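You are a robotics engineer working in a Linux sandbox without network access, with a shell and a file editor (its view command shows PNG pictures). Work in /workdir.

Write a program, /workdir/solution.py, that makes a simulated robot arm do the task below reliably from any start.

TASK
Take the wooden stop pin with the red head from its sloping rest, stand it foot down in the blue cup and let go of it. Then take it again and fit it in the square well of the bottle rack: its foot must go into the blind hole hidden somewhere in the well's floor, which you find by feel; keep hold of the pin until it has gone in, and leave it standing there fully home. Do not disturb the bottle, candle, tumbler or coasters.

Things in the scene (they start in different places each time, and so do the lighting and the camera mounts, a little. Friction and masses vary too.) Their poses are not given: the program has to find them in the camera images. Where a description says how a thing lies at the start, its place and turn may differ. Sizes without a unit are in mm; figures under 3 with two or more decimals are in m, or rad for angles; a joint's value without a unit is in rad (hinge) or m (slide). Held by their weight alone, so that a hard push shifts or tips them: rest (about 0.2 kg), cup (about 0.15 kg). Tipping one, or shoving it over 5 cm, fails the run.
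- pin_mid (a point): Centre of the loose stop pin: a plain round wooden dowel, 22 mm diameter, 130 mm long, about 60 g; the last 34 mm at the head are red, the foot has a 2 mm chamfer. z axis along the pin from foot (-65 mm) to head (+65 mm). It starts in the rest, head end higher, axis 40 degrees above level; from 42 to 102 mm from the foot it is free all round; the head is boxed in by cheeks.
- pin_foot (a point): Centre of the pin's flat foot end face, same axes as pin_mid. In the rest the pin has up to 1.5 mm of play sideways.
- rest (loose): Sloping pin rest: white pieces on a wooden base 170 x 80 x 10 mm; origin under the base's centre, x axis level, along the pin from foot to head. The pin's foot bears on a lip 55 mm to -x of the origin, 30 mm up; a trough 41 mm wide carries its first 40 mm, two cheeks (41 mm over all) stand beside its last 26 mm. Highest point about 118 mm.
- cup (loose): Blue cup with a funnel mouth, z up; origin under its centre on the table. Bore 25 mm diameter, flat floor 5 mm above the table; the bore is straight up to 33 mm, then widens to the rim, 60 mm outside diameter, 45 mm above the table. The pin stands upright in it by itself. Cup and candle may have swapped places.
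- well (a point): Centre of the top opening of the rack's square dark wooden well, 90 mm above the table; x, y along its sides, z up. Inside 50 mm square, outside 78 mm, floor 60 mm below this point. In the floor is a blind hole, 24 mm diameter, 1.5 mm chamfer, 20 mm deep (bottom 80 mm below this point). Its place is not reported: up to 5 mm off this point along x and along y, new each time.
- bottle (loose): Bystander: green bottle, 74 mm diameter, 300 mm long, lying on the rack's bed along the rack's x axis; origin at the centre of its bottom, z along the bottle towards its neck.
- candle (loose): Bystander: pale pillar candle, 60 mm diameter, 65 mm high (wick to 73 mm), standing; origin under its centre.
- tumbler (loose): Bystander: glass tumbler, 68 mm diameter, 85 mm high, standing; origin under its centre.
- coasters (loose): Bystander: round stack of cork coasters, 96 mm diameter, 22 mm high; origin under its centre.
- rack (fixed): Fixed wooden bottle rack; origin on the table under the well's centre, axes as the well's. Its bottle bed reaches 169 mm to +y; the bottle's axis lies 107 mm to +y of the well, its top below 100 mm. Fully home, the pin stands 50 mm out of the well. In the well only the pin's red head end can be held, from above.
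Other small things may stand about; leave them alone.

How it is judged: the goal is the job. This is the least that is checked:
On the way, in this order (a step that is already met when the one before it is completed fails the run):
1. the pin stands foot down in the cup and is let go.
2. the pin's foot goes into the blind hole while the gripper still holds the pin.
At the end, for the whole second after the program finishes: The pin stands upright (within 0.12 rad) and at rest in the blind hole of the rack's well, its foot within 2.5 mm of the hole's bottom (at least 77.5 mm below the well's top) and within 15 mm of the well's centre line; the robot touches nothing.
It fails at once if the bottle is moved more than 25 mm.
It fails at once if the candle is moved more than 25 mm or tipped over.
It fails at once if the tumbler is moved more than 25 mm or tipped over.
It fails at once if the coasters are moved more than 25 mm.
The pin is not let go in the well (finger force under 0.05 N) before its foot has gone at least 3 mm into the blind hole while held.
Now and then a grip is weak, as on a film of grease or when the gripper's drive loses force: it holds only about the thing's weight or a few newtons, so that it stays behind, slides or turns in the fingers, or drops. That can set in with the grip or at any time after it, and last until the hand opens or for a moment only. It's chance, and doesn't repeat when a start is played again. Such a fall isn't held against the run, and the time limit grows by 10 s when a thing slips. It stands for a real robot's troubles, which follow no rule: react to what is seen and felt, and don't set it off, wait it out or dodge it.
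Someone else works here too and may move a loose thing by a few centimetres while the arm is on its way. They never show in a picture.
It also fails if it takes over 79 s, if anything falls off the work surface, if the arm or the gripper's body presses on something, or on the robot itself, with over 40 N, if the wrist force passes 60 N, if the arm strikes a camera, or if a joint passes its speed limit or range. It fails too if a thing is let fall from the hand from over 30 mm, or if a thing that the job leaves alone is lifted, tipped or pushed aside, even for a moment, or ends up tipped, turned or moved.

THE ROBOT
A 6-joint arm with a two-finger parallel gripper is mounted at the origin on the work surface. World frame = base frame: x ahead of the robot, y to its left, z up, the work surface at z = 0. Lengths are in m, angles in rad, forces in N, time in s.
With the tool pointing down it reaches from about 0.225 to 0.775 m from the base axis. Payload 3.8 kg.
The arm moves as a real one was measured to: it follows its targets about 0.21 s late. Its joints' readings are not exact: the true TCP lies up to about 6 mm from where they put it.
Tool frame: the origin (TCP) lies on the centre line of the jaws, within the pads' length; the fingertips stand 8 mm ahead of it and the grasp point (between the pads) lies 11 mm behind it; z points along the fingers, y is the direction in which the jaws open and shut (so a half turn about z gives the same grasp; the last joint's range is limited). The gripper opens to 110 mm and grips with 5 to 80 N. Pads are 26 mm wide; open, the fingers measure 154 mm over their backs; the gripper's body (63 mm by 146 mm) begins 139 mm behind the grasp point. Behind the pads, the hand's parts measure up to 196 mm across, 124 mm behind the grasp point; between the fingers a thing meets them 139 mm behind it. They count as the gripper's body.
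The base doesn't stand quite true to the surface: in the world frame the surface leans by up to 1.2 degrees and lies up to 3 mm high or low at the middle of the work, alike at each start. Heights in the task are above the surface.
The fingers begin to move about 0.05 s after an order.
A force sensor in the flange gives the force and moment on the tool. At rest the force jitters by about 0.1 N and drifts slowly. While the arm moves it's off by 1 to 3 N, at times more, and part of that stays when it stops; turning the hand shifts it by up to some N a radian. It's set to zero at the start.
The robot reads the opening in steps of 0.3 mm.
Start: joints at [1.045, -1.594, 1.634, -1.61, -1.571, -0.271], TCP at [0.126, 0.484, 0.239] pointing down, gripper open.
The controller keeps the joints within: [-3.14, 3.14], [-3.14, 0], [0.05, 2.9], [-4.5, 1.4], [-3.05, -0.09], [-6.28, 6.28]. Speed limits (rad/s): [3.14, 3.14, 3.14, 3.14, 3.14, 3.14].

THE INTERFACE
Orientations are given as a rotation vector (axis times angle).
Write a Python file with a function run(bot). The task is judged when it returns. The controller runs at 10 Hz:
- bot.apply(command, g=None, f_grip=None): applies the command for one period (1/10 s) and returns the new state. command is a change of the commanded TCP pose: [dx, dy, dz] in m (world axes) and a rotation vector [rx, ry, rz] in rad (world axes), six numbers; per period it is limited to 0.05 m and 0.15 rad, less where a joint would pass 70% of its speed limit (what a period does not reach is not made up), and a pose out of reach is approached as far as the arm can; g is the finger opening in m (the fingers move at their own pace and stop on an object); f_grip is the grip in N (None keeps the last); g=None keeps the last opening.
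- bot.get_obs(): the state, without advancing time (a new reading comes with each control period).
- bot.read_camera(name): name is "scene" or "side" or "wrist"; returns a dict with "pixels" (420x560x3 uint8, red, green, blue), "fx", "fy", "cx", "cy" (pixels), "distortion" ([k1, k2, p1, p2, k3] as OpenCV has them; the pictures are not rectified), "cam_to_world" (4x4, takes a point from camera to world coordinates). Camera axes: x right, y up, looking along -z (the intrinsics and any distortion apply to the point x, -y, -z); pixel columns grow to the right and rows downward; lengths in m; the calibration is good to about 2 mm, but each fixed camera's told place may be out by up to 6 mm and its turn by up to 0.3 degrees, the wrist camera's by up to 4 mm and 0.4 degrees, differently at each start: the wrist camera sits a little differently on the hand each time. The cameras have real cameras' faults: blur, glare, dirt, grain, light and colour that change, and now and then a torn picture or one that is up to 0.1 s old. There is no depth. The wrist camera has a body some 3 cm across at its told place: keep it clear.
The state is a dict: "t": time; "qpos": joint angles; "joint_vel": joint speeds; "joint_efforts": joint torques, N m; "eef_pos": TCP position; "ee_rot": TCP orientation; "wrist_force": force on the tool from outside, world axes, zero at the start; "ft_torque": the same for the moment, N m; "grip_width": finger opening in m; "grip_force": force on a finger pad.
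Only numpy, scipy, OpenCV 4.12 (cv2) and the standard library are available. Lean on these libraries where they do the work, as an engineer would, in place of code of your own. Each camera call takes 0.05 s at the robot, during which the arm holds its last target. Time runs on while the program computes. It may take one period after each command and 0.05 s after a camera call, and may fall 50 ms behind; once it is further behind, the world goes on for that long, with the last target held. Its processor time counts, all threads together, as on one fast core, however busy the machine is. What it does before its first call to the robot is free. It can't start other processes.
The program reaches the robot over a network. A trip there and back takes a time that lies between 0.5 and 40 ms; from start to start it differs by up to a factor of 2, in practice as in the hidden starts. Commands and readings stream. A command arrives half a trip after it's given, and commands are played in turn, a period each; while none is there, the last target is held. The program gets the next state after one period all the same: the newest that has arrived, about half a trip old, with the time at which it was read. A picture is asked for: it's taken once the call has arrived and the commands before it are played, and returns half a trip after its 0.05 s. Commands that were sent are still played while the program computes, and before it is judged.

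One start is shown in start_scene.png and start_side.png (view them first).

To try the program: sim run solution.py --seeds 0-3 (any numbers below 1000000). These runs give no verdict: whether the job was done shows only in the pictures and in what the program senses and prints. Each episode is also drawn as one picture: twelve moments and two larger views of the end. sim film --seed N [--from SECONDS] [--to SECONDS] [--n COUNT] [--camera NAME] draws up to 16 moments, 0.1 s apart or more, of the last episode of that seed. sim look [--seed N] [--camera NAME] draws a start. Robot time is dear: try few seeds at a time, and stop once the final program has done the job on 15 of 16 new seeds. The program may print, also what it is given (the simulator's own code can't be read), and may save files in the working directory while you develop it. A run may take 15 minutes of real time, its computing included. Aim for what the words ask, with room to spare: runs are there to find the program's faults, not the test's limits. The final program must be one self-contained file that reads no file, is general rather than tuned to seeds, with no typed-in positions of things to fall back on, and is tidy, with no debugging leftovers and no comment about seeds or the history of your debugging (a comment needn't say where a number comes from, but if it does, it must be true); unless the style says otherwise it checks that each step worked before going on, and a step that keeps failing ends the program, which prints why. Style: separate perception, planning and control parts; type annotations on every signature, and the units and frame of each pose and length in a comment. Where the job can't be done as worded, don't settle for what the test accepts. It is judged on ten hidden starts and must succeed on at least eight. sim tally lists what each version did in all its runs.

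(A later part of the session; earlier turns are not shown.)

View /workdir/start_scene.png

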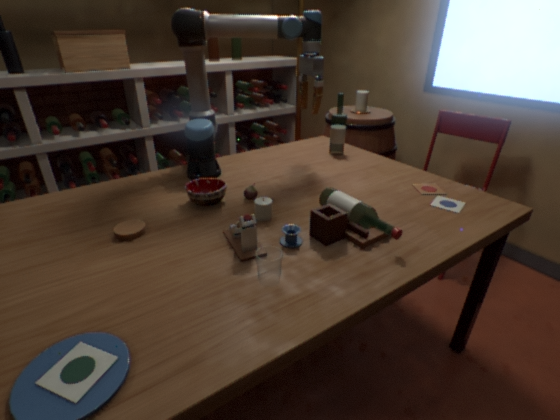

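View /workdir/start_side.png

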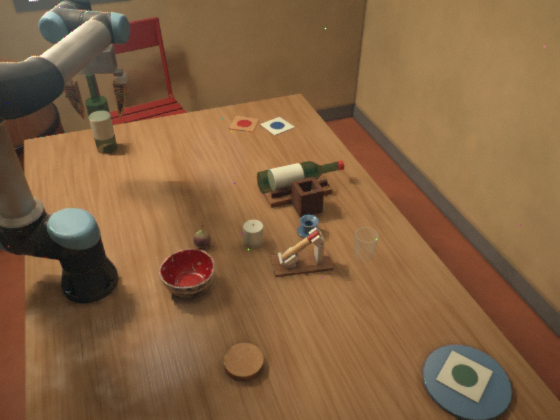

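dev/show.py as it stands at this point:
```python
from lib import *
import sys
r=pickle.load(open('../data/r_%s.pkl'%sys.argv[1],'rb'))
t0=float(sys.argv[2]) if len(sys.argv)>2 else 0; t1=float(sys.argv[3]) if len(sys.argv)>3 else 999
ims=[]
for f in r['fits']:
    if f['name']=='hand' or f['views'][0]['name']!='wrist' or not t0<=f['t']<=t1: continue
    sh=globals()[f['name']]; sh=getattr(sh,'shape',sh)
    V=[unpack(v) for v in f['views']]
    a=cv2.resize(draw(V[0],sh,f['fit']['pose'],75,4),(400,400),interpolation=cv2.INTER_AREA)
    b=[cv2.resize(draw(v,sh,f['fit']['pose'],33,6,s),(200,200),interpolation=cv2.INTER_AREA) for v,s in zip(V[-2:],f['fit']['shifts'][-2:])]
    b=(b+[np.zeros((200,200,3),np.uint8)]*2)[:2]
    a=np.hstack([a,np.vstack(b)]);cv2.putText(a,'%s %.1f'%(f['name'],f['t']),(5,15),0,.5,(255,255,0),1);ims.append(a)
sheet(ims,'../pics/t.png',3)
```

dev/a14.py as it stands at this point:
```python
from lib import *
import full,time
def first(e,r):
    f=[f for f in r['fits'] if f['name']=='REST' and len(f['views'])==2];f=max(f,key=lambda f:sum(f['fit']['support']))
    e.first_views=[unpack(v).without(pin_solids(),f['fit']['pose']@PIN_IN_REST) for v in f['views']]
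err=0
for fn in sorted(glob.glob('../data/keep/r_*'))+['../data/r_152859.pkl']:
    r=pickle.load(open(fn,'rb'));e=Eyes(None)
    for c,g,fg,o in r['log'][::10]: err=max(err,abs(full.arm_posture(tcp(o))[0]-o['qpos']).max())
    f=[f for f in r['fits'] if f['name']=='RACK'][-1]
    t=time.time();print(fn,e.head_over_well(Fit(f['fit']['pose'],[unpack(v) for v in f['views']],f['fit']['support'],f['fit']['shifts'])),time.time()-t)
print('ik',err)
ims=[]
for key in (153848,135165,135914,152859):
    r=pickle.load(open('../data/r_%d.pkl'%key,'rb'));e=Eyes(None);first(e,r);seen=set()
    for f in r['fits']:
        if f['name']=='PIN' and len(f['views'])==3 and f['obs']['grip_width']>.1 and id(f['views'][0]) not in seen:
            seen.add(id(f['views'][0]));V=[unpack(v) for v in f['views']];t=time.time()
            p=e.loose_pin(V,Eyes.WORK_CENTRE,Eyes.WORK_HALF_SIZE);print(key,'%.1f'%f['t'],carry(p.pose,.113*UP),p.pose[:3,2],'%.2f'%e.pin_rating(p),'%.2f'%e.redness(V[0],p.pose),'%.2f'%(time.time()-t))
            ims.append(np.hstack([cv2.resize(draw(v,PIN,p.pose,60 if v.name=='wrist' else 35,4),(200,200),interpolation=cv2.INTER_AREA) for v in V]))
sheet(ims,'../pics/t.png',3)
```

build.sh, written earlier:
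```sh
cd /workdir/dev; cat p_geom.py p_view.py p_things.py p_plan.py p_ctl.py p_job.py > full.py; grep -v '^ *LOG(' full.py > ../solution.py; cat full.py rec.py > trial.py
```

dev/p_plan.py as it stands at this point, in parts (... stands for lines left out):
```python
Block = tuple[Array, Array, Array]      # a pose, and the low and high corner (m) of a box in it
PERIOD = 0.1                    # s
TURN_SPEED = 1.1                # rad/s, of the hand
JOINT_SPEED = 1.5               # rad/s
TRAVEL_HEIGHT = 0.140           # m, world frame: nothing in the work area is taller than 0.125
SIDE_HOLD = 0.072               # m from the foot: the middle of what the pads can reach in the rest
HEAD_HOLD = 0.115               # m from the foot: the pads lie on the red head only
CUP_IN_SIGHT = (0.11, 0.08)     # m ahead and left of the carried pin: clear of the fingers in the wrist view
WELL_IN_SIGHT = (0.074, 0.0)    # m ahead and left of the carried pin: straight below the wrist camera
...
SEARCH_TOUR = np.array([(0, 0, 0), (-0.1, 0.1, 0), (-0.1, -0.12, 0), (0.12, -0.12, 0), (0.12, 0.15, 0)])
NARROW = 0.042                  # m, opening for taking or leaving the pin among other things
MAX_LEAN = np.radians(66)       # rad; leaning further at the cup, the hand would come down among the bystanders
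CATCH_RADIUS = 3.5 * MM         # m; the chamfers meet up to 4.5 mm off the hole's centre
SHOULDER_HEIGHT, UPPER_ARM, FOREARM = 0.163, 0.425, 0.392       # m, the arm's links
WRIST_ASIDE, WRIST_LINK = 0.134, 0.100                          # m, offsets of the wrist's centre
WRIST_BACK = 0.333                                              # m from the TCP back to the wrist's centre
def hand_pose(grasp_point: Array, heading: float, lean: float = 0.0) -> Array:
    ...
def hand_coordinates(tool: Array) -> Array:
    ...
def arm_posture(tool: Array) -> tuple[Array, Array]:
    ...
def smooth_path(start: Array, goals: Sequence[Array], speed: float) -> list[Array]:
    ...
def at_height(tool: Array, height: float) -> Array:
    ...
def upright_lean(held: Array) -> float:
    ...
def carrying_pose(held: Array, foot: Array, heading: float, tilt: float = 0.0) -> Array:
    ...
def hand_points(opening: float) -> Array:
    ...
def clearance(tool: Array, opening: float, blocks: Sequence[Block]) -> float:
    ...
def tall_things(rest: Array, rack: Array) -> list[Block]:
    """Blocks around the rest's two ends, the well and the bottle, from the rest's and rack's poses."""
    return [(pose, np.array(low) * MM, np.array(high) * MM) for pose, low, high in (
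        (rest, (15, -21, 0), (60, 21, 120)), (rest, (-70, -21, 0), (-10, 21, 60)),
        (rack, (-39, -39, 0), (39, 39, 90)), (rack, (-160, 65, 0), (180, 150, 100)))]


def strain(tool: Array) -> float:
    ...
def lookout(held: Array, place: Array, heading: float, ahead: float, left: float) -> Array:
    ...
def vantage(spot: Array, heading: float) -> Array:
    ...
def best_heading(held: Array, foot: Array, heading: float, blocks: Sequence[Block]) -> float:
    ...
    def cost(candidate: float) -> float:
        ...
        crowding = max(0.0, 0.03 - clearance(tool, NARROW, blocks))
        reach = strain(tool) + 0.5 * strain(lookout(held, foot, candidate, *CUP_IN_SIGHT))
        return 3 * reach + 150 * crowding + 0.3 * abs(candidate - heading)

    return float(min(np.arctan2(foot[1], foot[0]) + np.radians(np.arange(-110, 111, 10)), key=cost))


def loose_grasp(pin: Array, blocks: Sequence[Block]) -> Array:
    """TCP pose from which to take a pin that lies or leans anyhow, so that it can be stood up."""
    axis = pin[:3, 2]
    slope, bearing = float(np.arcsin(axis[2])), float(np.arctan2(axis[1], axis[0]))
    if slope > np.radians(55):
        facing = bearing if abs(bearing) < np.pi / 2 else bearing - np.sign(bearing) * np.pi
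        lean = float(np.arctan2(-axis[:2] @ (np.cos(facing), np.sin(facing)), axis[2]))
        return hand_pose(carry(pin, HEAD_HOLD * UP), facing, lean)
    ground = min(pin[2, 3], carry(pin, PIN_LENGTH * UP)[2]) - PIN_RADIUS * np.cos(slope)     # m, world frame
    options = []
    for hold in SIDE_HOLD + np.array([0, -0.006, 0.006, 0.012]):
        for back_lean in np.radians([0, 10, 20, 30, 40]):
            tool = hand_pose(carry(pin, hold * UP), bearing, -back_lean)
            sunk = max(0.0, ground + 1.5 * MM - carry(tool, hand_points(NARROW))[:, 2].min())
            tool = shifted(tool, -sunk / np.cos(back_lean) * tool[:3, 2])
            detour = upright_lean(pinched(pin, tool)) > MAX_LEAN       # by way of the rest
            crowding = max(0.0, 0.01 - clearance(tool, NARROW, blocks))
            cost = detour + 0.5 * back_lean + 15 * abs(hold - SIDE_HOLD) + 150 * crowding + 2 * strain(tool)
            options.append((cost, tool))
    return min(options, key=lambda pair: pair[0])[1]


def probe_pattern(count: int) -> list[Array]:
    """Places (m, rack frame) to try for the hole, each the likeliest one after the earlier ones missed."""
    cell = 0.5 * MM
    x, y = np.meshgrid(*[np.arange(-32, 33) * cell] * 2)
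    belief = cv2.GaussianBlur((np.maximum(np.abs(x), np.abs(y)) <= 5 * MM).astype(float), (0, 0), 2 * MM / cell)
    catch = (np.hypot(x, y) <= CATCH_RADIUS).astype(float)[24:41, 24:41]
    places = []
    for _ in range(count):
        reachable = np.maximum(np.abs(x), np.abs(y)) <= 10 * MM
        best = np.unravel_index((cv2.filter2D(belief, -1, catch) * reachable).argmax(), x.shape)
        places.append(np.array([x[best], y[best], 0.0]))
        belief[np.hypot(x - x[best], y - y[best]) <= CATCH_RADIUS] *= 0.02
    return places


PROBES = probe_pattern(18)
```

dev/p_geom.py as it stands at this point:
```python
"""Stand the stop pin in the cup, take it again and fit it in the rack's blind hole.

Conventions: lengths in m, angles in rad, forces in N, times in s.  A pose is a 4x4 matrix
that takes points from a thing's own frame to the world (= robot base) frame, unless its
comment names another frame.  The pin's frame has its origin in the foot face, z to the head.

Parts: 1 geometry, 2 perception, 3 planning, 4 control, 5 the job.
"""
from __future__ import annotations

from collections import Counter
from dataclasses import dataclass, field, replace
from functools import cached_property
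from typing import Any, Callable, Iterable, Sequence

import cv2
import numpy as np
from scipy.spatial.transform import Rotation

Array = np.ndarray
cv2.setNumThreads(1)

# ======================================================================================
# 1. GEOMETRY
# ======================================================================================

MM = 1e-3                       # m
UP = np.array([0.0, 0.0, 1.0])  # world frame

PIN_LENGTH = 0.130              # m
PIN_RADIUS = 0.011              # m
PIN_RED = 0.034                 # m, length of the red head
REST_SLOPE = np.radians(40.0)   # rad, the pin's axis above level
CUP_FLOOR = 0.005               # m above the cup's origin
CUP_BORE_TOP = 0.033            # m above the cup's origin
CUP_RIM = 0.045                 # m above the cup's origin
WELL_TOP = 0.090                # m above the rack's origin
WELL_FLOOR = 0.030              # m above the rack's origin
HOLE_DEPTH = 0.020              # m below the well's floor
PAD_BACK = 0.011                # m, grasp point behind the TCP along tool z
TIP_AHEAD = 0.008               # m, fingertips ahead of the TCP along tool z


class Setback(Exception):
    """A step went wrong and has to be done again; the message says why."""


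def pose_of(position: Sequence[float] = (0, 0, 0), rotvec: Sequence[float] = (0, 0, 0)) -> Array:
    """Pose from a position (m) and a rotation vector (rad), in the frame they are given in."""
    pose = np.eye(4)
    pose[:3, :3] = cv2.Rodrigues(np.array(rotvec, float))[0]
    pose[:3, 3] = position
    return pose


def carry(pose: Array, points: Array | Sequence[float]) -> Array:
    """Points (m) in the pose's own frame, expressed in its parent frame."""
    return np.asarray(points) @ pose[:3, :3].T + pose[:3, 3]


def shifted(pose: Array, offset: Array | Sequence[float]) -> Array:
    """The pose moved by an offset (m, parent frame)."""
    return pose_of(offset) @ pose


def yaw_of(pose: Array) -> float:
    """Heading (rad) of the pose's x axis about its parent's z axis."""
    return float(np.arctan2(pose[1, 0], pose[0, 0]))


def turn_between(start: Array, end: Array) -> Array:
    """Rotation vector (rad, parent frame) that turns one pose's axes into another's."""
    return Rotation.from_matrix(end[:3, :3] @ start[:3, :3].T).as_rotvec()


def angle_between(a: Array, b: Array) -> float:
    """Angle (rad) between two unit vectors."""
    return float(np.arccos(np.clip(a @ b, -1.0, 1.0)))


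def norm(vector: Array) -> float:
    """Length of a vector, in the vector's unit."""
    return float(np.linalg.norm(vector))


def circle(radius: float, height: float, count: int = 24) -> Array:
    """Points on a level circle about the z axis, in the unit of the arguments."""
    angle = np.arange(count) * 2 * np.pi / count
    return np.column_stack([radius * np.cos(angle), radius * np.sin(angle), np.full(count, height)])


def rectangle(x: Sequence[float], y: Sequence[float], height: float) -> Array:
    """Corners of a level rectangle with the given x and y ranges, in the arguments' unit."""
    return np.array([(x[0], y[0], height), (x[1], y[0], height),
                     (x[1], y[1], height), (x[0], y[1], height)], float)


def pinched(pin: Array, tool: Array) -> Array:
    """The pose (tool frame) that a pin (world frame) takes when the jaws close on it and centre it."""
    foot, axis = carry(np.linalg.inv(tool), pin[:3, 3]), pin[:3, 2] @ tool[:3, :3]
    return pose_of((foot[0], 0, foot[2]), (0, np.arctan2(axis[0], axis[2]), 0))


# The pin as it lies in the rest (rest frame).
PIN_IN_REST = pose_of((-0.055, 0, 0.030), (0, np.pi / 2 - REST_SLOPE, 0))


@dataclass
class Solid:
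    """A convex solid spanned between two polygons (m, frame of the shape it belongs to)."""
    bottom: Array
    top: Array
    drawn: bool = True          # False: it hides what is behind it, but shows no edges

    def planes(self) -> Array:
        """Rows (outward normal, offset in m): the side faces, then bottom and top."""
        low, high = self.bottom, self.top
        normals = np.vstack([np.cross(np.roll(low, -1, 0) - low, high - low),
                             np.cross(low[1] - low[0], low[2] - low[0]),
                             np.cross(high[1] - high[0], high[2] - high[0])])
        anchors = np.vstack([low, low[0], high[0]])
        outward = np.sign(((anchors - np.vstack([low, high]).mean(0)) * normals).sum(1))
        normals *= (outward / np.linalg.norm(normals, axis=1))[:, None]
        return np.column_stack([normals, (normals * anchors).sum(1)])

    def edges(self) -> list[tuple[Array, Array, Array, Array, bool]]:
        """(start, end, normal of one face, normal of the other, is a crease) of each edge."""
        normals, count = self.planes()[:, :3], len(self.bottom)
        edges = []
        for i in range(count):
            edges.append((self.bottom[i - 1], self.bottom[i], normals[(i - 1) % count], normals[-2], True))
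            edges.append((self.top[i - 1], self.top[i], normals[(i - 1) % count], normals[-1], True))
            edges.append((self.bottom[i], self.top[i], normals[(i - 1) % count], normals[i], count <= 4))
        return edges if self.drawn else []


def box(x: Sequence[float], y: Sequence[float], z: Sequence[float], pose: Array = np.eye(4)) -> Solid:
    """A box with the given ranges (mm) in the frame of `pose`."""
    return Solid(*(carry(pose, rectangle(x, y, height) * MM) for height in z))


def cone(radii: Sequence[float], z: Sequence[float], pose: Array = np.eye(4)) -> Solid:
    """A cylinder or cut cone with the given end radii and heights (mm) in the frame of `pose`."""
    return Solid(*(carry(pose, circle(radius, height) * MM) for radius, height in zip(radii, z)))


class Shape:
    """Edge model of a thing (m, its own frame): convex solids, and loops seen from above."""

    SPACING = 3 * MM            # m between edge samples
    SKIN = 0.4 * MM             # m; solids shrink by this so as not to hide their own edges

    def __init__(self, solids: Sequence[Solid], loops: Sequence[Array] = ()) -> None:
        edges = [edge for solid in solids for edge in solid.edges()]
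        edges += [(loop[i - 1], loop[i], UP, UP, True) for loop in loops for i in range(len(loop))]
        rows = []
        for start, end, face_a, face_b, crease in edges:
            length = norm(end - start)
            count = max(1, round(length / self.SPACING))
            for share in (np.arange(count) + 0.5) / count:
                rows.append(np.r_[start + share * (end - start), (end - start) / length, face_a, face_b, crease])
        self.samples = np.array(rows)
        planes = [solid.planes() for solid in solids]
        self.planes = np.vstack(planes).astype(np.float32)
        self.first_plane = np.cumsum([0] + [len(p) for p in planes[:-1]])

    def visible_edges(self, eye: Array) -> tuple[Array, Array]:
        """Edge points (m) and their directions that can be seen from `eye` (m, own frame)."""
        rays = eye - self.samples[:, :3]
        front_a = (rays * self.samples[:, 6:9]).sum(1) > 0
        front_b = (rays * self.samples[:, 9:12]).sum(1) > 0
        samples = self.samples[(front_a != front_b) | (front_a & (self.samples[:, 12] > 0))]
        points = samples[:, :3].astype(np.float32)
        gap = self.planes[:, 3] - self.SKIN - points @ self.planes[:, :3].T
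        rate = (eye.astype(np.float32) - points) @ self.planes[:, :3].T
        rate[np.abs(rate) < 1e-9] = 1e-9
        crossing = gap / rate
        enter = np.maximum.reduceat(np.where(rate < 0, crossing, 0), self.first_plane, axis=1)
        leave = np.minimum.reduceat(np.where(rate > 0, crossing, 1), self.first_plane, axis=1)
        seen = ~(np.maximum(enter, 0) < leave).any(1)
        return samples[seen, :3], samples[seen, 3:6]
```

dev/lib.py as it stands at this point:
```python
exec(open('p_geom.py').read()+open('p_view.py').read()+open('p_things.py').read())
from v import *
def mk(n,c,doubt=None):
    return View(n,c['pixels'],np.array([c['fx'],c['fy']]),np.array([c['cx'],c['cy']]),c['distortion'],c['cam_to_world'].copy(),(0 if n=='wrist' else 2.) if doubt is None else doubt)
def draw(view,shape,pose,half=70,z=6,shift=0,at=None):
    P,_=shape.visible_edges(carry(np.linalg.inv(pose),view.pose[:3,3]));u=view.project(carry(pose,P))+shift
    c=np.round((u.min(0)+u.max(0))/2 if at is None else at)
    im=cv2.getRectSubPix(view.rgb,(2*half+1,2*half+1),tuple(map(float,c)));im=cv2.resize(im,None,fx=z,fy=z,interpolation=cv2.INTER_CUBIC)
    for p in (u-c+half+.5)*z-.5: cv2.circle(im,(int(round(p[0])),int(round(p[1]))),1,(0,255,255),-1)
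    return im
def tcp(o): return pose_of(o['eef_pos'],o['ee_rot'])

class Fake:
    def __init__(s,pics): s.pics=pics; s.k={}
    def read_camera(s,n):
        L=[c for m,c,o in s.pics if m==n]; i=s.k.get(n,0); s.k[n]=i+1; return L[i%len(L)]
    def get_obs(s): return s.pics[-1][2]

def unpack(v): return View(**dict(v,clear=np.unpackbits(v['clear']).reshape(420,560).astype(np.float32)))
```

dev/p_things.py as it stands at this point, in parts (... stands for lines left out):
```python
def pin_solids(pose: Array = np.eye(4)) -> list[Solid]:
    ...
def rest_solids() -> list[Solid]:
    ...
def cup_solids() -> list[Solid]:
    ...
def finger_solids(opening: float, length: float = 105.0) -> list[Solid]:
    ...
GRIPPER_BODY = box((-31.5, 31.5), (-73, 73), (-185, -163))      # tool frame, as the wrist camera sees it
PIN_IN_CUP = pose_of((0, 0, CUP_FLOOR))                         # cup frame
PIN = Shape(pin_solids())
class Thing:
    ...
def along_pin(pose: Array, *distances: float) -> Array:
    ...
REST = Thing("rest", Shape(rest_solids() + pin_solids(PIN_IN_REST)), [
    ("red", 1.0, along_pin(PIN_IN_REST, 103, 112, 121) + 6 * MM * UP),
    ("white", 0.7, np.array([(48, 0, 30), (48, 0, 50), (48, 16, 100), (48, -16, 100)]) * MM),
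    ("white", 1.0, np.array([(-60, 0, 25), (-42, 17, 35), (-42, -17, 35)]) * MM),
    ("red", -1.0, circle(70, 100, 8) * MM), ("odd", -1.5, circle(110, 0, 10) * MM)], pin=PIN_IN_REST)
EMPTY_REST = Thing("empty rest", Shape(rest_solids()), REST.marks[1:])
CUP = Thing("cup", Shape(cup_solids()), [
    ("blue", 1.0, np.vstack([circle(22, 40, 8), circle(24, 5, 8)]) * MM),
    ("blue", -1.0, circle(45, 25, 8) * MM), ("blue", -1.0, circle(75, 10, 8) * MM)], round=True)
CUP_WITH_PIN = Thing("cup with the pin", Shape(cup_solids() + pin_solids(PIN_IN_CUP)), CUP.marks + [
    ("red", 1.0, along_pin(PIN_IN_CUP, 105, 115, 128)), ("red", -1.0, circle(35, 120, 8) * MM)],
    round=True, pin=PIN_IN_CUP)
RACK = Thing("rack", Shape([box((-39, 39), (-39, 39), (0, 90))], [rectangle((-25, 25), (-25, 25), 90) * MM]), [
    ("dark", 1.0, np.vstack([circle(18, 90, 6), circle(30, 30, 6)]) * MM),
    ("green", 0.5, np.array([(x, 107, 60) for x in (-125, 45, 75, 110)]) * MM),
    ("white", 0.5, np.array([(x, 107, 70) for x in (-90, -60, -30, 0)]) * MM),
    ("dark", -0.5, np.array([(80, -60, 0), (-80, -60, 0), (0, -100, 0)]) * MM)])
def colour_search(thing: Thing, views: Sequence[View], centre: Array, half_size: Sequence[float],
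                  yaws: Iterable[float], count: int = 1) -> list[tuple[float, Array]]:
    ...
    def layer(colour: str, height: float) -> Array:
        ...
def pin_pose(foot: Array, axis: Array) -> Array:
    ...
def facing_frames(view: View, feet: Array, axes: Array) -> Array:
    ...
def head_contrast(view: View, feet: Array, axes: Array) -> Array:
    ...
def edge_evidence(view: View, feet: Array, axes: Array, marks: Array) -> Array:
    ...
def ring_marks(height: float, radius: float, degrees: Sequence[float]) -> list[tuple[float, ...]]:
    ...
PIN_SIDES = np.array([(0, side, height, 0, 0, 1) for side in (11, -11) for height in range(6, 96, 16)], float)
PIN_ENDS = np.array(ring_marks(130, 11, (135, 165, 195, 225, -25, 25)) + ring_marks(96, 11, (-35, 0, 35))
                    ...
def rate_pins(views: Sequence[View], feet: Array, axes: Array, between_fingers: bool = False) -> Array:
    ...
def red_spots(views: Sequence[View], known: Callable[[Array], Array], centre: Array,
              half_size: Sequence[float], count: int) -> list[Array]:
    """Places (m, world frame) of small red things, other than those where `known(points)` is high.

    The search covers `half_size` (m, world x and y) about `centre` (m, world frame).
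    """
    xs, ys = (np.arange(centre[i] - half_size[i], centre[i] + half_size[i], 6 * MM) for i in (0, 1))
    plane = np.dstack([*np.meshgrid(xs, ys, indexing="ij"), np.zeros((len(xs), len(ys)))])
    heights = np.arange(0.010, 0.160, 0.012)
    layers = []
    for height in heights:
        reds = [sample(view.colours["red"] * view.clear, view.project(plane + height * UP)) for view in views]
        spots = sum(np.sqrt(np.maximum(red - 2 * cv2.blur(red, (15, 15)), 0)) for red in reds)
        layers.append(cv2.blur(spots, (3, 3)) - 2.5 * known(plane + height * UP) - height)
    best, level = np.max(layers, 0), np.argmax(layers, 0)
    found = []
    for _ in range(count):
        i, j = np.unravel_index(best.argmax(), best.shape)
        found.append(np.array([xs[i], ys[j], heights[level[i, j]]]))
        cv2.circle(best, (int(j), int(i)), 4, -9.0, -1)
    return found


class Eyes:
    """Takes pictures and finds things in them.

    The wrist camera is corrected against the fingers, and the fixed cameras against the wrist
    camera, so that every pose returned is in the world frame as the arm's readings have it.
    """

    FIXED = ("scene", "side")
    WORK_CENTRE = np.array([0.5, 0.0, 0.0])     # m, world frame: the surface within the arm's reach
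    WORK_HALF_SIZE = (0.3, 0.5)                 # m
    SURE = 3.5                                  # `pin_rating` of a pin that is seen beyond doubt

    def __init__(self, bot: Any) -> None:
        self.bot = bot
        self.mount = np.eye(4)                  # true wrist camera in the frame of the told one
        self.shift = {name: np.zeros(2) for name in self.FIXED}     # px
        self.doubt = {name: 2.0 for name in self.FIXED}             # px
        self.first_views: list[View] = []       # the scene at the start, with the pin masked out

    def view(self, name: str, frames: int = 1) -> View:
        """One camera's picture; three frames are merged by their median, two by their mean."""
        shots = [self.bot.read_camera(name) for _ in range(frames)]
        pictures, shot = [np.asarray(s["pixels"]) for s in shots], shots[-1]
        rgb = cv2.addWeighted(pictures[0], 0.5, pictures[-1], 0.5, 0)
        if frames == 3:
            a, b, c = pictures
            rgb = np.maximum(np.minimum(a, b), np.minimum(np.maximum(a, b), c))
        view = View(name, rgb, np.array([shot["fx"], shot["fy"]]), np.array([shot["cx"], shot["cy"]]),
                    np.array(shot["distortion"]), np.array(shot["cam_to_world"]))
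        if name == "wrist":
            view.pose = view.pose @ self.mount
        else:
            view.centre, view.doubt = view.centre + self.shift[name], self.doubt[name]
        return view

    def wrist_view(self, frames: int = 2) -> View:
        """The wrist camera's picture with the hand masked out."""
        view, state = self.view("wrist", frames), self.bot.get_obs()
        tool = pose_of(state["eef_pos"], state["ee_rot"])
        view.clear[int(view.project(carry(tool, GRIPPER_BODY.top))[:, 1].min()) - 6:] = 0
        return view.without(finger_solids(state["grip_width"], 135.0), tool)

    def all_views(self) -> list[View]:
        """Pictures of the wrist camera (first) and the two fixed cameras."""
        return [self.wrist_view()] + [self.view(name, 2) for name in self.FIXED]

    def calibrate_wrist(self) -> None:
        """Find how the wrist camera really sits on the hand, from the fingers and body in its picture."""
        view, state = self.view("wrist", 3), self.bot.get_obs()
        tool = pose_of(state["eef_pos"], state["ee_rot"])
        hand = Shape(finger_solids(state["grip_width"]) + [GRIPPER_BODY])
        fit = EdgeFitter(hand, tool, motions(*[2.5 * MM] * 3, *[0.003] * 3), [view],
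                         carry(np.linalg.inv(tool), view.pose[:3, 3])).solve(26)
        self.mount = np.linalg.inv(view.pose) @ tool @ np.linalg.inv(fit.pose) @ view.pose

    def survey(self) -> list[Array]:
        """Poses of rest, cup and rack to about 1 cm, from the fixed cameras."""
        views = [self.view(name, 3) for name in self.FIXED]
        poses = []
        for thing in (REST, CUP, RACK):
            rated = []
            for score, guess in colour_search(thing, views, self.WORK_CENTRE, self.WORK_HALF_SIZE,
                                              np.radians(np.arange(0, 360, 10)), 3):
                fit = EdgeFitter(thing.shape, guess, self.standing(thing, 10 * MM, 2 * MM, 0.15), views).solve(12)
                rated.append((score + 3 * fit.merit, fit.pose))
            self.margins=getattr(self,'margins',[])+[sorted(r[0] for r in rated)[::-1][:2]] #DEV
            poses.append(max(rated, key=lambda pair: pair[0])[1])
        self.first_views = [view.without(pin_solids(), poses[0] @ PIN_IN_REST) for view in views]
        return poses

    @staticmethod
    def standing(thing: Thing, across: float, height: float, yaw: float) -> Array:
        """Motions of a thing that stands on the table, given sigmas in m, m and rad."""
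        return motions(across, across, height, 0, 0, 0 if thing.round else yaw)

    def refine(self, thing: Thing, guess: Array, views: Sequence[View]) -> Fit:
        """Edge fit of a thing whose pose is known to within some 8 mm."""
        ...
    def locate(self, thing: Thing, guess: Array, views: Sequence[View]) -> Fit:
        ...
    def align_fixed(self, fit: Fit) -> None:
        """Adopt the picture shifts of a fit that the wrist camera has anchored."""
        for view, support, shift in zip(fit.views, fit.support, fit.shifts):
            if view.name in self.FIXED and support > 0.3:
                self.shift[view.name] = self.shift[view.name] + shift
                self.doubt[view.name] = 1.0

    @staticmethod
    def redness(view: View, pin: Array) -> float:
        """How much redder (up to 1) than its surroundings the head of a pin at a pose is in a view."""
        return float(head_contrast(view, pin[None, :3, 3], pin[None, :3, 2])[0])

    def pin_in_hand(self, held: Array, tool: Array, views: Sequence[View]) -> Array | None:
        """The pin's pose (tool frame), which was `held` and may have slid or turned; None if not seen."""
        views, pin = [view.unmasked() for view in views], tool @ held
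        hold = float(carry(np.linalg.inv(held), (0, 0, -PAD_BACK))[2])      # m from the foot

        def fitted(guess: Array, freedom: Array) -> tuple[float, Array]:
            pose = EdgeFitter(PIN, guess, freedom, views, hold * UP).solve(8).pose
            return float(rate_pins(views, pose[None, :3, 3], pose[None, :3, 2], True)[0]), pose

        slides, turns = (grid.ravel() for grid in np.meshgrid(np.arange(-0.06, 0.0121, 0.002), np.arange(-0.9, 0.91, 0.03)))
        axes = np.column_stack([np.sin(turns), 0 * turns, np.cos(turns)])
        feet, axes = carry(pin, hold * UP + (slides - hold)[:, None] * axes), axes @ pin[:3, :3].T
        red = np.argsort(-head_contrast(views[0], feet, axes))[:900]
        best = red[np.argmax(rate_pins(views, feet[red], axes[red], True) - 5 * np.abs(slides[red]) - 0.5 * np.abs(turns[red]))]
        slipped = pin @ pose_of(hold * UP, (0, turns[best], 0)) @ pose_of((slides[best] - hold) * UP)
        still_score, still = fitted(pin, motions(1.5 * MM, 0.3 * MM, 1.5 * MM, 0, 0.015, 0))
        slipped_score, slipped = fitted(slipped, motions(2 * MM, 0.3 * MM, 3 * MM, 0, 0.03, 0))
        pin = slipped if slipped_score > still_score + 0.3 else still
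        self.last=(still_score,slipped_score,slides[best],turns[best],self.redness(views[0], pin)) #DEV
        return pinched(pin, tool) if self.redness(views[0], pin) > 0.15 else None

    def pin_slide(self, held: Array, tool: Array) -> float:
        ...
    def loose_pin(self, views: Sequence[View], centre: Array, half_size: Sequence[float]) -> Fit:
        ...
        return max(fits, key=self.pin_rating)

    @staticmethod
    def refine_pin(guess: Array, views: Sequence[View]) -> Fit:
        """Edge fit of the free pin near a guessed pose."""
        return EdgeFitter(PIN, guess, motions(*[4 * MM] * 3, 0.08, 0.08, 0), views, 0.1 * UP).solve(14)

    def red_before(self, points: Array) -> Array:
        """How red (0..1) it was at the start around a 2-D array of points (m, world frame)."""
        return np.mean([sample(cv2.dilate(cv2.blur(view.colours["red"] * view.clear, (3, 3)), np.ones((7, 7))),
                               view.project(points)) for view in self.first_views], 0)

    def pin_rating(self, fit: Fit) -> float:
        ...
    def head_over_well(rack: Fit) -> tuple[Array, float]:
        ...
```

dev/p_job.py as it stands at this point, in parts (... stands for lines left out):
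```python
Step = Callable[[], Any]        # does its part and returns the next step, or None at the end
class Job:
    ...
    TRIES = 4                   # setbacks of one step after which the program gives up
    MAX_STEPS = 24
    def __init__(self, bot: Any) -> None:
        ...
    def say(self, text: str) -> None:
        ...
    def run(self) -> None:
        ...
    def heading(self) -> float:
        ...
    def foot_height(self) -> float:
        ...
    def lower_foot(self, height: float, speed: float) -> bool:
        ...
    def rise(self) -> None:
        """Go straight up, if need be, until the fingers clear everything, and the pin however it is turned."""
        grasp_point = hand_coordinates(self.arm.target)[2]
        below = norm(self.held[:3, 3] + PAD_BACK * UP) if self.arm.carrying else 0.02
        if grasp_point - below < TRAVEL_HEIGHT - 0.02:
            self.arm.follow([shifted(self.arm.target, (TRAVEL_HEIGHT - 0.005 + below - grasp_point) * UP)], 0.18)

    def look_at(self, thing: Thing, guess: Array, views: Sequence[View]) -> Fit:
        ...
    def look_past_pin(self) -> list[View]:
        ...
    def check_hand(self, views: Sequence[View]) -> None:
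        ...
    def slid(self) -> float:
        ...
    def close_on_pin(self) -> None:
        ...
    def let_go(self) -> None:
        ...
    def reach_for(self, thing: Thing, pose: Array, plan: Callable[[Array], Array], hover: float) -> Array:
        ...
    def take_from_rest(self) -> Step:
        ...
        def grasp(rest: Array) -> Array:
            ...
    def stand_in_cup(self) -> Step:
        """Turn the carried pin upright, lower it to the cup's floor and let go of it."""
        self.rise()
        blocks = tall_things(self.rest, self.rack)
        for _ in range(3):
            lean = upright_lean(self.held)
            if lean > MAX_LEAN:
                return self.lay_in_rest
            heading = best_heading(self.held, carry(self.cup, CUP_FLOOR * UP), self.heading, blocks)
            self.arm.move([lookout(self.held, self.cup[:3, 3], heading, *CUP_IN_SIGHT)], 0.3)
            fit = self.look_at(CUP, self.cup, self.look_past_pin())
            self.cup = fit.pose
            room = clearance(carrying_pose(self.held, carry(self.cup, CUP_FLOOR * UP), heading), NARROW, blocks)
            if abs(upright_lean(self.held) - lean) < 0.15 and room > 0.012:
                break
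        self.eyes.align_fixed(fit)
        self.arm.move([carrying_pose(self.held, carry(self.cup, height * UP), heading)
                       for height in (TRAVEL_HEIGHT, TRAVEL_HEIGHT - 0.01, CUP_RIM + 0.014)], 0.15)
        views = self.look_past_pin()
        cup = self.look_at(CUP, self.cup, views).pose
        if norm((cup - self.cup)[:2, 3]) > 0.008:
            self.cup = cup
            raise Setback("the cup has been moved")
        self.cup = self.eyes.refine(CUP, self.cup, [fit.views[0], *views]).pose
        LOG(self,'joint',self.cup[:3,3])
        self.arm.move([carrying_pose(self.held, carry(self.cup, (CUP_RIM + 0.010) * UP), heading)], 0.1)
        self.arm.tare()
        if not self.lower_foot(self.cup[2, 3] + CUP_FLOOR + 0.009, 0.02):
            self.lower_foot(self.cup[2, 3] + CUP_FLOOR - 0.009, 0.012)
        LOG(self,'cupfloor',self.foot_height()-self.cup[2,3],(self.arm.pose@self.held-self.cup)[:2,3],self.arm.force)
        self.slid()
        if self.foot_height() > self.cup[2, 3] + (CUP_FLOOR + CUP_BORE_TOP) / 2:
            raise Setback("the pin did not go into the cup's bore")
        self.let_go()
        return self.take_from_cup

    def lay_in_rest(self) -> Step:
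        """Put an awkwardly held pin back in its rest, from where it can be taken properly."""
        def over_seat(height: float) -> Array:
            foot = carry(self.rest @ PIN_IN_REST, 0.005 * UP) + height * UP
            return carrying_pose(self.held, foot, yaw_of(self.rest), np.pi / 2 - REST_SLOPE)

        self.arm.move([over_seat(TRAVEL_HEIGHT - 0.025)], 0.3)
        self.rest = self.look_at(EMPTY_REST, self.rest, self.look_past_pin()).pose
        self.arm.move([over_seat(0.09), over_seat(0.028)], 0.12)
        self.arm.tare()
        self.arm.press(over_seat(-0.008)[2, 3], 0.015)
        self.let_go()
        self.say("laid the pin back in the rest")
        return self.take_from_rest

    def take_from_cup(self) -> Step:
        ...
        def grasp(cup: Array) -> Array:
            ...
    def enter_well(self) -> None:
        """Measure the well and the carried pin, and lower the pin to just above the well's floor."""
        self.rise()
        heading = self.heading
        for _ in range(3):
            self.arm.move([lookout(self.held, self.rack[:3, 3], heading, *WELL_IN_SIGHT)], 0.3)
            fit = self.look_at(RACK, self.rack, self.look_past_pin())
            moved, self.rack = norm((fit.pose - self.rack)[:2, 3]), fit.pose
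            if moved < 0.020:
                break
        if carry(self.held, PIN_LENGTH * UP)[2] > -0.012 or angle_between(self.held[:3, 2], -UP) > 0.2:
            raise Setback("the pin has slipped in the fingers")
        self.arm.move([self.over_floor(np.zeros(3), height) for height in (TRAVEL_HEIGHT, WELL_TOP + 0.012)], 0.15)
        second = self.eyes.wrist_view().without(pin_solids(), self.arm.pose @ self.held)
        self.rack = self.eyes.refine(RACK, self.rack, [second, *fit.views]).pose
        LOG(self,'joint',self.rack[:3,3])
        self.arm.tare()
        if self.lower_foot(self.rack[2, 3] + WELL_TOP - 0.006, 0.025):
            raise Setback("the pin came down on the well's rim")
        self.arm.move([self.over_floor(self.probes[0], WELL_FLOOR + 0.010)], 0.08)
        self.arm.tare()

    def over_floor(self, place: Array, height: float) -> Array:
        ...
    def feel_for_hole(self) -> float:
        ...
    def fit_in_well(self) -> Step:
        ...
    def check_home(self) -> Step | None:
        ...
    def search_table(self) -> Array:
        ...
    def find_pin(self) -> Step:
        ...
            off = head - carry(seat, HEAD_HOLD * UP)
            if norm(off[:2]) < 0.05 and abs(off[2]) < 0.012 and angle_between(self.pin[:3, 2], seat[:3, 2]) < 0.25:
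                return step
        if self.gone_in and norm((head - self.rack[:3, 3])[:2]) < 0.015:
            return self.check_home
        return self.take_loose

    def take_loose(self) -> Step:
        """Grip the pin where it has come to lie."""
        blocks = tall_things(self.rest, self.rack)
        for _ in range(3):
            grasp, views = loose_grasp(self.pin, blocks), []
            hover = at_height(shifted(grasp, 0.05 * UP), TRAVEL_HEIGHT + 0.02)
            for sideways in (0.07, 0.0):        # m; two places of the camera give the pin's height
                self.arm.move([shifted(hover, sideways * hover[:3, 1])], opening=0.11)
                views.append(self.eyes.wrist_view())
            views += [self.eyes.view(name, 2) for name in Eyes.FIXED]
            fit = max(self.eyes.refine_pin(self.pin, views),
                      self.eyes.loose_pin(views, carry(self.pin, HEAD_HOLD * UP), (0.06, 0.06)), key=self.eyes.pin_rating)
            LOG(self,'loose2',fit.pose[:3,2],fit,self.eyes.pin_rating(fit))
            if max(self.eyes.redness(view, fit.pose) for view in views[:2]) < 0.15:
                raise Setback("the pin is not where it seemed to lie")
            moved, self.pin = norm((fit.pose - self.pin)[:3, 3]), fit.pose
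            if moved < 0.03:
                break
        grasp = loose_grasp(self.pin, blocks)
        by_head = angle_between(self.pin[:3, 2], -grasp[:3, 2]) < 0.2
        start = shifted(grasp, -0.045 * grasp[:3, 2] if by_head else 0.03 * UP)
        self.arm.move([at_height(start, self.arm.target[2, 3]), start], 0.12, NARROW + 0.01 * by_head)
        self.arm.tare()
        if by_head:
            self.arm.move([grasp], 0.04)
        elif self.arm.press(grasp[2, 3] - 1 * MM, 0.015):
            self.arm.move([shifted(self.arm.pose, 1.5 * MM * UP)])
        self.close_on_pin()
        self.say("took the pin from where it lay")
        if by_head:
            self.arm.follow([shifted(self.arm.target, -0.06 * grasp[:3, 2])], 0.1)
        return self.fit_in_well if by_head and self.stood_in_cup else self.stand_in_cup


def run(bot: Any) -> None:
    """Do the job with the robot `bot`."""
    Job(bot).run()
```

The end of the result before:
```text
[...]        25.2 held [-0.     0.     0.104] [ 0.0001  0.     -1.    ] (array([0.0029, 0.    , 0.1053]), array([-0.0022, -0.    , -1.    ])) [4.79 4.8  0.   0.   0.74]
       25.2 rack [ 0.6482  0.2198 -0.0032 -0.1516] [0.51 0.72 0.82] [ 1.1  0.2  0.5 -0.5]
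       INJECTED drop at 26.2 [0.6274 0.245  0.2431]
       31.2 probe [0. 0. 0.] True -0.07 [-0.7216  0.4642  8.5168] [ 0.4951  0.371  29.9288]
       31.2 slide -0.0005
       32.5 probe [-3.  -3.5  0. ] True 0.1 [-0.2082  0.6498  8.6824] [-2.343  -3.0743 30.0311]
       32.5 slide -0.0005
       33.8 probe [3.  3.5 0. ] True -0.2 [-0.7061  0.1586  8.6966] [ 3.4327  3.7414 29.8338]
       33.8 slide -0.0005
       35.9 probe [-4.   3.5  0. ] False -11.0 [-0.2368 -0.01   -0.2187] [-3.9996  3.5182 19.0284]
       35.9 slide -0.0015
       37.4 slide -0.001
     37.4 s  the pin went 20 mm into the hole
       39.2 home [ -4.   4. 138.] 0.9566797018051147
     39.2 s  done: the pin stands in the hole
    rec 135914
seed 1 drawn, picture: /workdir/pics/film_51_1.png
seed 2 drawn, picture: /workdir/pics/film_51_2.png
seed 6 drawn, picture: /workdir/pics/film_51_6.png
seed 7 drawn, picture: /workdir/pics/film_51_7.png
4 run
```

```bash
cd /workdir; sim film --seed 1 --from 31 --to 34.1 --n 6 --camera wrist; cd dev; export OPENBLAS_NUM_THREADS=1; python3 show.py 152859 30 40; ls ../data/r_152859.pkl -la
```

View /workdir/pics/film_51_1.png

```text
picture: /workdir/pics/part_1_1.png
-rw-r--r-- 1 agent agent 25424182 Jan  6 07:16 ../data/r_152859.pkl
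```

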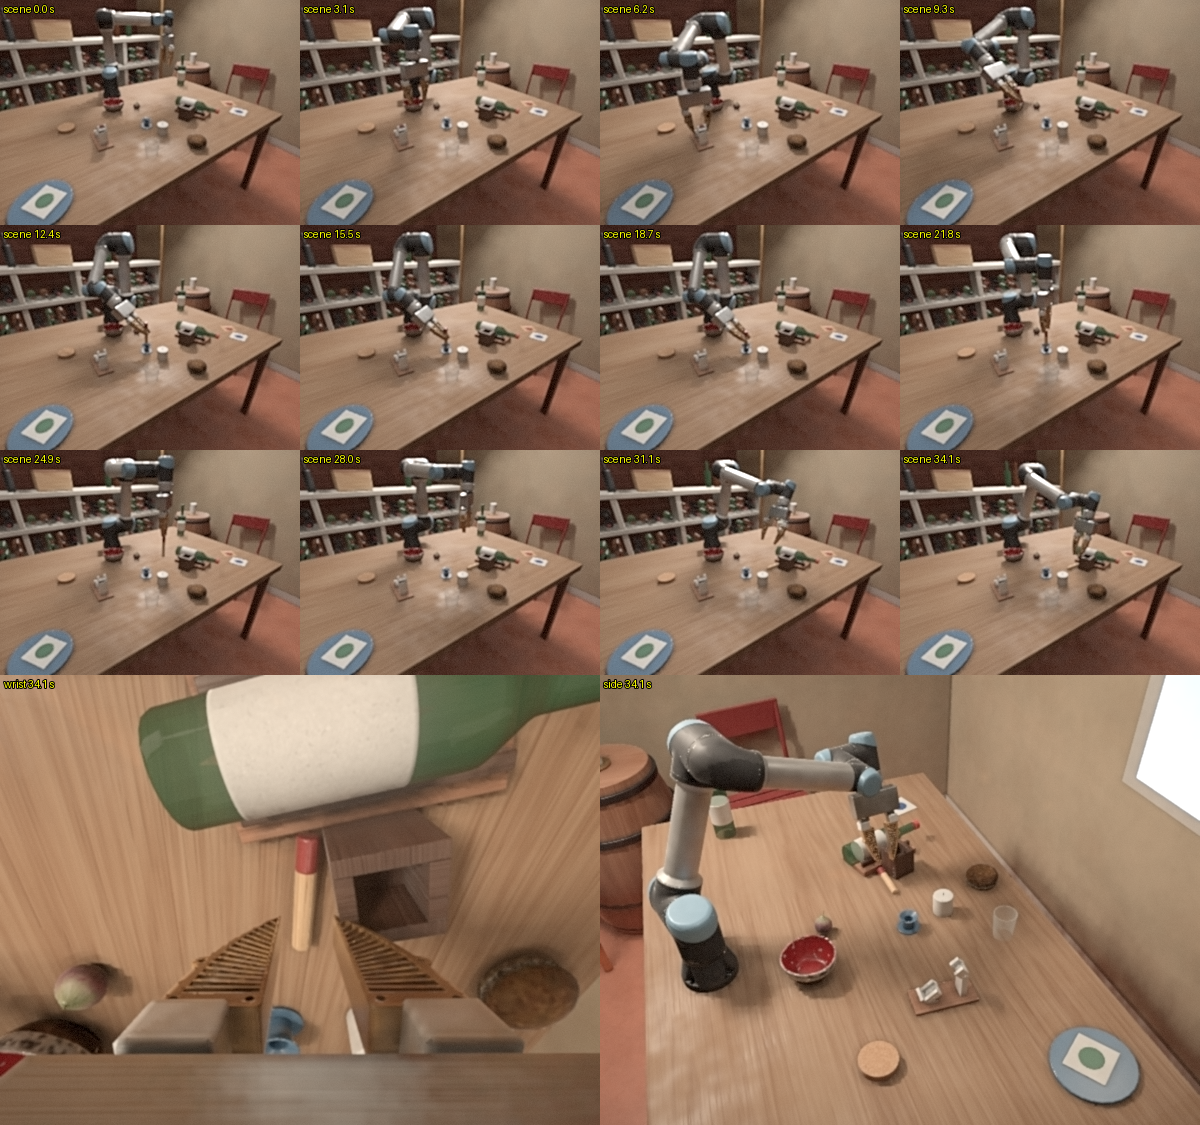

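```bash
cd /workdir/dev; export OPENBLAS_NUM_THREADS=1; python3 - <<'EOF'
s=open('p_plan.py').read()
a=s.index('def loose_grasp');b=s.index('def probe_pattern')
s=s[:a]+'''def fits_cup(held: Array) -> bool:
    """Whether a pin held at `held` (tool frame) can be stood in the cup with the hand clear of everything."""
    return upright_lean(held) < MAX_LEAN and hold_of(held) > 0.060


def loose_grasp(pin: Array, blocks: Sequence[Block], clutter: Callable[[Array], float]) -> tuple[Array, bool]:
    """TCP pose from which to take a pin that lies or leans anyhow, and whether it is a tight place.

    `clutter(points)` tells how much (0..1) other than table is seen at points (m, world frame).
    """
    axis = pin[:3, 2]
    slope, bearing = float(np.arcsin(axis[2])), float(np.arctan2(axis[1], axis[0]))
    if slope > np.radians(55):          # nearly upright: along its axis, by the head
        facing = bearing if abs(bearing) < np.pi / 2 else bearing - np.sign(bearing) * np.pi
        lean = float(np.arctan2(-axis[:2] @ (np.cos(facing), np.sin(facing)), axis[2]))
        return hand_pose(carry(pin, HEAD_HOLD * UP), facing, lean), False
    ground = min(pin[2, 3], carry(pin, PIN_LENGTH * UP)[2]) - PIN_RADIUS * np.cos(slope)     # m, world frame
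    beside = np.array([(x, y, -20) for x in (-13, 0, 13) for y in (-38, -26, 26, 38)]) * MM    # tool frame
    options = []
    for hold in SIDE_HOLD + np.arange(-4, 4) * 0.012:
        for back_lean in np.radians([0, 15, 28, 40]):
            tool = hand_pose(carry(pin, hold * UP), bearing, -back_lean)
            sunk = max(0.0, ground + 1.5 * MM - carry(tool, hand_points(NARROW))[:, 2].min())
            tool = shifted(tool, -sunk / np.cos(back_lean) * tool[:3, 2])
            room, mess = clearance(tool, NARROW, blocks), clutter(carry(tool, beside))
            cost = (300 * max(0.0, 0.008 - room) + 4 * mess + 2 * strain(tool) + 0.5 * back_lean
                    + 10 * abs(hold - SIDE_HOLD) + (0 if fits_cup(pinched(pin, tool)) else 1))
            if room > -0.003:
                options.append((cost, tool, room < 0.012 or mess > 0.1))
    if not options:
        raise Setback("there is no room for the fingers beside the pin")
    return min(options, key=lambda option: option[0])[1:]


'''+s[b:]
s=s.replace('''        (rack, (-39, -39, 0), (39, 39, 90)), (rack, (-160, 65, 0), (180, 150, 100)))]''','''        (rack, (-39, -39, 0), (39, 39, 90)), (rack, (-160, 65, 0), (180, 150, 100)),
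        (rack, (-100, 39, 0), (100, 169, 25)))]''').replace("the well and the bottle, from the rest's and rack's poses","the well, the bottle and its bed, from two poses")
open('p_plan.py','w').write(s)

s=open('p_geom.py').read()
s=s.replace('''# The pin as it lies in the rest''','''def hold_of(held: Array) -> float:
    """How far (m) from its foot a pin with the pose `held` (tool frame) is gripped."""
    return float(carry(np.linalg.inv(held), -PAD_BACK * UP)[2])


# The pin as it lies in the rest''')
open('p_geom.py','w').write(s)

s=open('p_things.py').read()
s=s.replace("hold = float(carry(np.linalg.inv(held), (0, 0, -PAD_BACK))[2])      # m from the foot","hold = hold_of(held)")
a=s.index('    @staticmethod\n    def refine_pin');b=s.index('    def red_before')
s=s[:a]+'''    def refine_pin(self, guess: Array, views: Sequence[View]) -> Fit:
        """Edge fit of the free pin near a guessed pose; lying flat on the table, if that fits as well."""
        free = EdgeFitter(PIN, guess, motions(*[4 * MM] * 3, 0.08, 0.08, 0), views, 0.1 * UP).solve(14)
        foot, head = along_pin(free.pose, 0, 130)
        if max(foot[2], head[2]) > 0.045:
            return free
        axis = (head - foot) * (1, 1, 0) / norm((head - foot)[:2])
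        lying = pin_pose(np.r_[((foot + head) / 2 - PIN_LENGTH / 2 * axis)[:2], PIN_RADIUS], axis)
        flat = EdgeFitter(PIN, lying, motions(2.5 * MM, 4 * MM, 4 * MM, 0.05, 0, 0), views, 0.065 * UP).solve(14)
        return flat if flat.merit > 0.93 * free.merit else free

    @staticmethod
    def clutter(views: Sequence[View], points: Array) -> float:
        """How much (0..1) other than bare table the views show at points (m, world frame)."""
        return float(np.mean([sample(view.colours["odd"], view.project(points[None])) for view in views]))

'''+s[b:]
open('p_things.py','w').write(s)

s=open('p_job.py').read()
s=s.replace('''            if lean > MAX_LEAN:
''','''            if not fits_cup(self.held):
''').replace("below = norm(self.held[:3, 3] + PAD_BACK * UP) if","below = max(hold_of(self.held), 0.05) if")
s=s.replace("self.arm.press(over_seat(-0.008)[2, 3], 0.015)","self.arm.press(over_seat(-0.008)[2, 3], 0.012)").replace("WELL_TOP - 0.006, 0.025","WELL_TOP - 0.006, 0.02")
a=s.index('    def take_loose');b=s.index('def run(bot: Any)')
s=s[:a]+'''    def measure_loose(self) -> list[View]:
        """Measure the loose pin from two places of the wrist camera, whose views are returned."""
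        for _ in range(3):
            bearing = float(np.arctan2(self.pin[1, 2], self.pin[0, 2])) if self.pin[2, 2] < 0.8 else self.heading
            above = carry(pose_of(carry(self.pin, SIDE_HOLD * UP), bearing * UP), (-0.04, 0, 0))
            hover = hand_pose(np.r_[above[:2], max(above[2] + 0.11, TRAVEL_HEIGHT + 0.03)], bearing)
            views = []
            for sideways in (0.07, 0.0):        # m; the parallax gives the pin's height
                self.arm.move([shifted(hover, sideways * hover[:3, 1])], opening=0.11)
                views.append(self.eyes.wrist_view())
            views += [self.eyes.view(name, 2) for name in Eyes.FIXED]
            fit = max(self.eyes.refine_pin(self.pin, views),
                      self.eyes.loose_pin(views, carry(self.pin, HEAD_HOLD * UP), (0.06, 0.06)), key=self.eyes.pin_rating)
            LOG(self,'loose2',fit.pose[:3,2],fit,self.eyes.pin_rating(fit))
            if self.eyes.pin_rating(fit) < Eyes.SURE:
                raise Setback("the pin is not where it seemed to lie")
            moved, self.pin = norm(carry(fit.pose - self.pin, HEAD_HOLD * UP)), fit.pose
            if moved < 0.03:
                self.rack = self.eyes.refine(RACK, self.rack, views).pose
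                return views[:2]
        raise Setback("the pin does not lie still")

    def take_loose(self) -> Step:
        """Grip the pin where it has come to lie."""
        views = self.measure_loose()
        cup = (self.cup, np.array([-30, -30, 0]) * MM, np.array([30, 30, 45]) * MM)
        grasp, tight = loose_grasp(self.pin, [*tall_things(self.rest, self.rack), cup], partial(self.eyes.clutter, views))
        LOG(self,'grasp',hand_coordinates(grasp),tight,hold_of(pinched(self.pin,grasp)))
        by_head = angle_between(self.pin[:3, 2], -grasp[:3, 2]) < 0.2
        start = shifted(grasp, -0.045 * grasp[:3, 2] if by_head else 0.014 * UP)
        self.arm.move([at_height(start, self.arm.target[2, 3]), at_height(start, 0.115 * tight)], 0.15, NARROW)
        self.arm.tare()
        if by_head:
            self.arm.move([grasp], 0.04)
        elif tight and self.arm.press(start[2, 3], 0.02):
            raise Setback("something is in the way of the fingers")
        elif self.arm.press(grasp[2, 3] - 1 * MM, 0.01):        # the fingertips have met the table
            self.arm.move([shifted(self.arm.pose, 1.5 * MM * UP)])
        self.close_on_pin()
        self.say("took the pin from where it lay")
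        if by_head:
            self.arm.follow([shifted(self.arm.target, -0.06 * grasp[:3, 2])], 0.1)
        return self.fit_in_well if by_head and self.stood_in_cup else self.stand_in_cup


'''+s[b:]
open('p_job.py','w').write(s)
s=open('p_geom.py').read()
s=s.replace("import cached_property","import cached_property, partial")
open('p_geom.py','w').write(s)
from lib import *
r=pickle.load(open('../data/r_135914.pkl','rb'))
print([(round(o['t'],1),o['grip_width'],round(o['grip_force'],1)) for c,g,fg,o in r['log'] if 26<o['t']<27])
EOF
sh build.sh; python3 a14.py | tail -7
```

```text
[(26.0, 0.01863, 35.0), (26.1, 0.01863, 35.0), (26.2, 0.01863, 35.0), (26.3, 0.02001, 5.0), (26.4, 0.02001, 5.0), (26.5, 0.02001, 5.0), (26.6, 0.02001, 5.0), (26.7, 0.02001, 5.0), (26.8, 0.02001, 5.0), (26.9, 0.02001, 5.0)]
153848 26.8 [0.3068 0.1122 0.0089] [-0.709   0.7052  0.    ] 4.03 0.82 0.74
153848 27.3 [0.3065 0.1119 0.0089] [-0.7083  0.7059  0.    ] 4.04 0.86 0.70
135165 11.5 [ 0.5642 -0.0604  0.0084] [ 0.9421 -0.3353  0.    ] 4.61 0.82 0.65
135165 12.0 [ 0.5643 -0.0602  0.0084] [ 0.9441 -0.3295  0.    ] 4.57 0.81 0.58
152859 27.4 [0.5717 0.239  0.0087] [-0.0668  0.9978  0.    ] 4.50 0.81 0.60
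152859 29.1 [0.5719 0.2391 0.0091] [-0.067   0.9978  0.    ] 4.46 0.86 0.61
152859 29.6 [0.5719 0.2388 0.008 ] [-0.0713  0.9975  0.    ] 4.39 0.87 0.53
```

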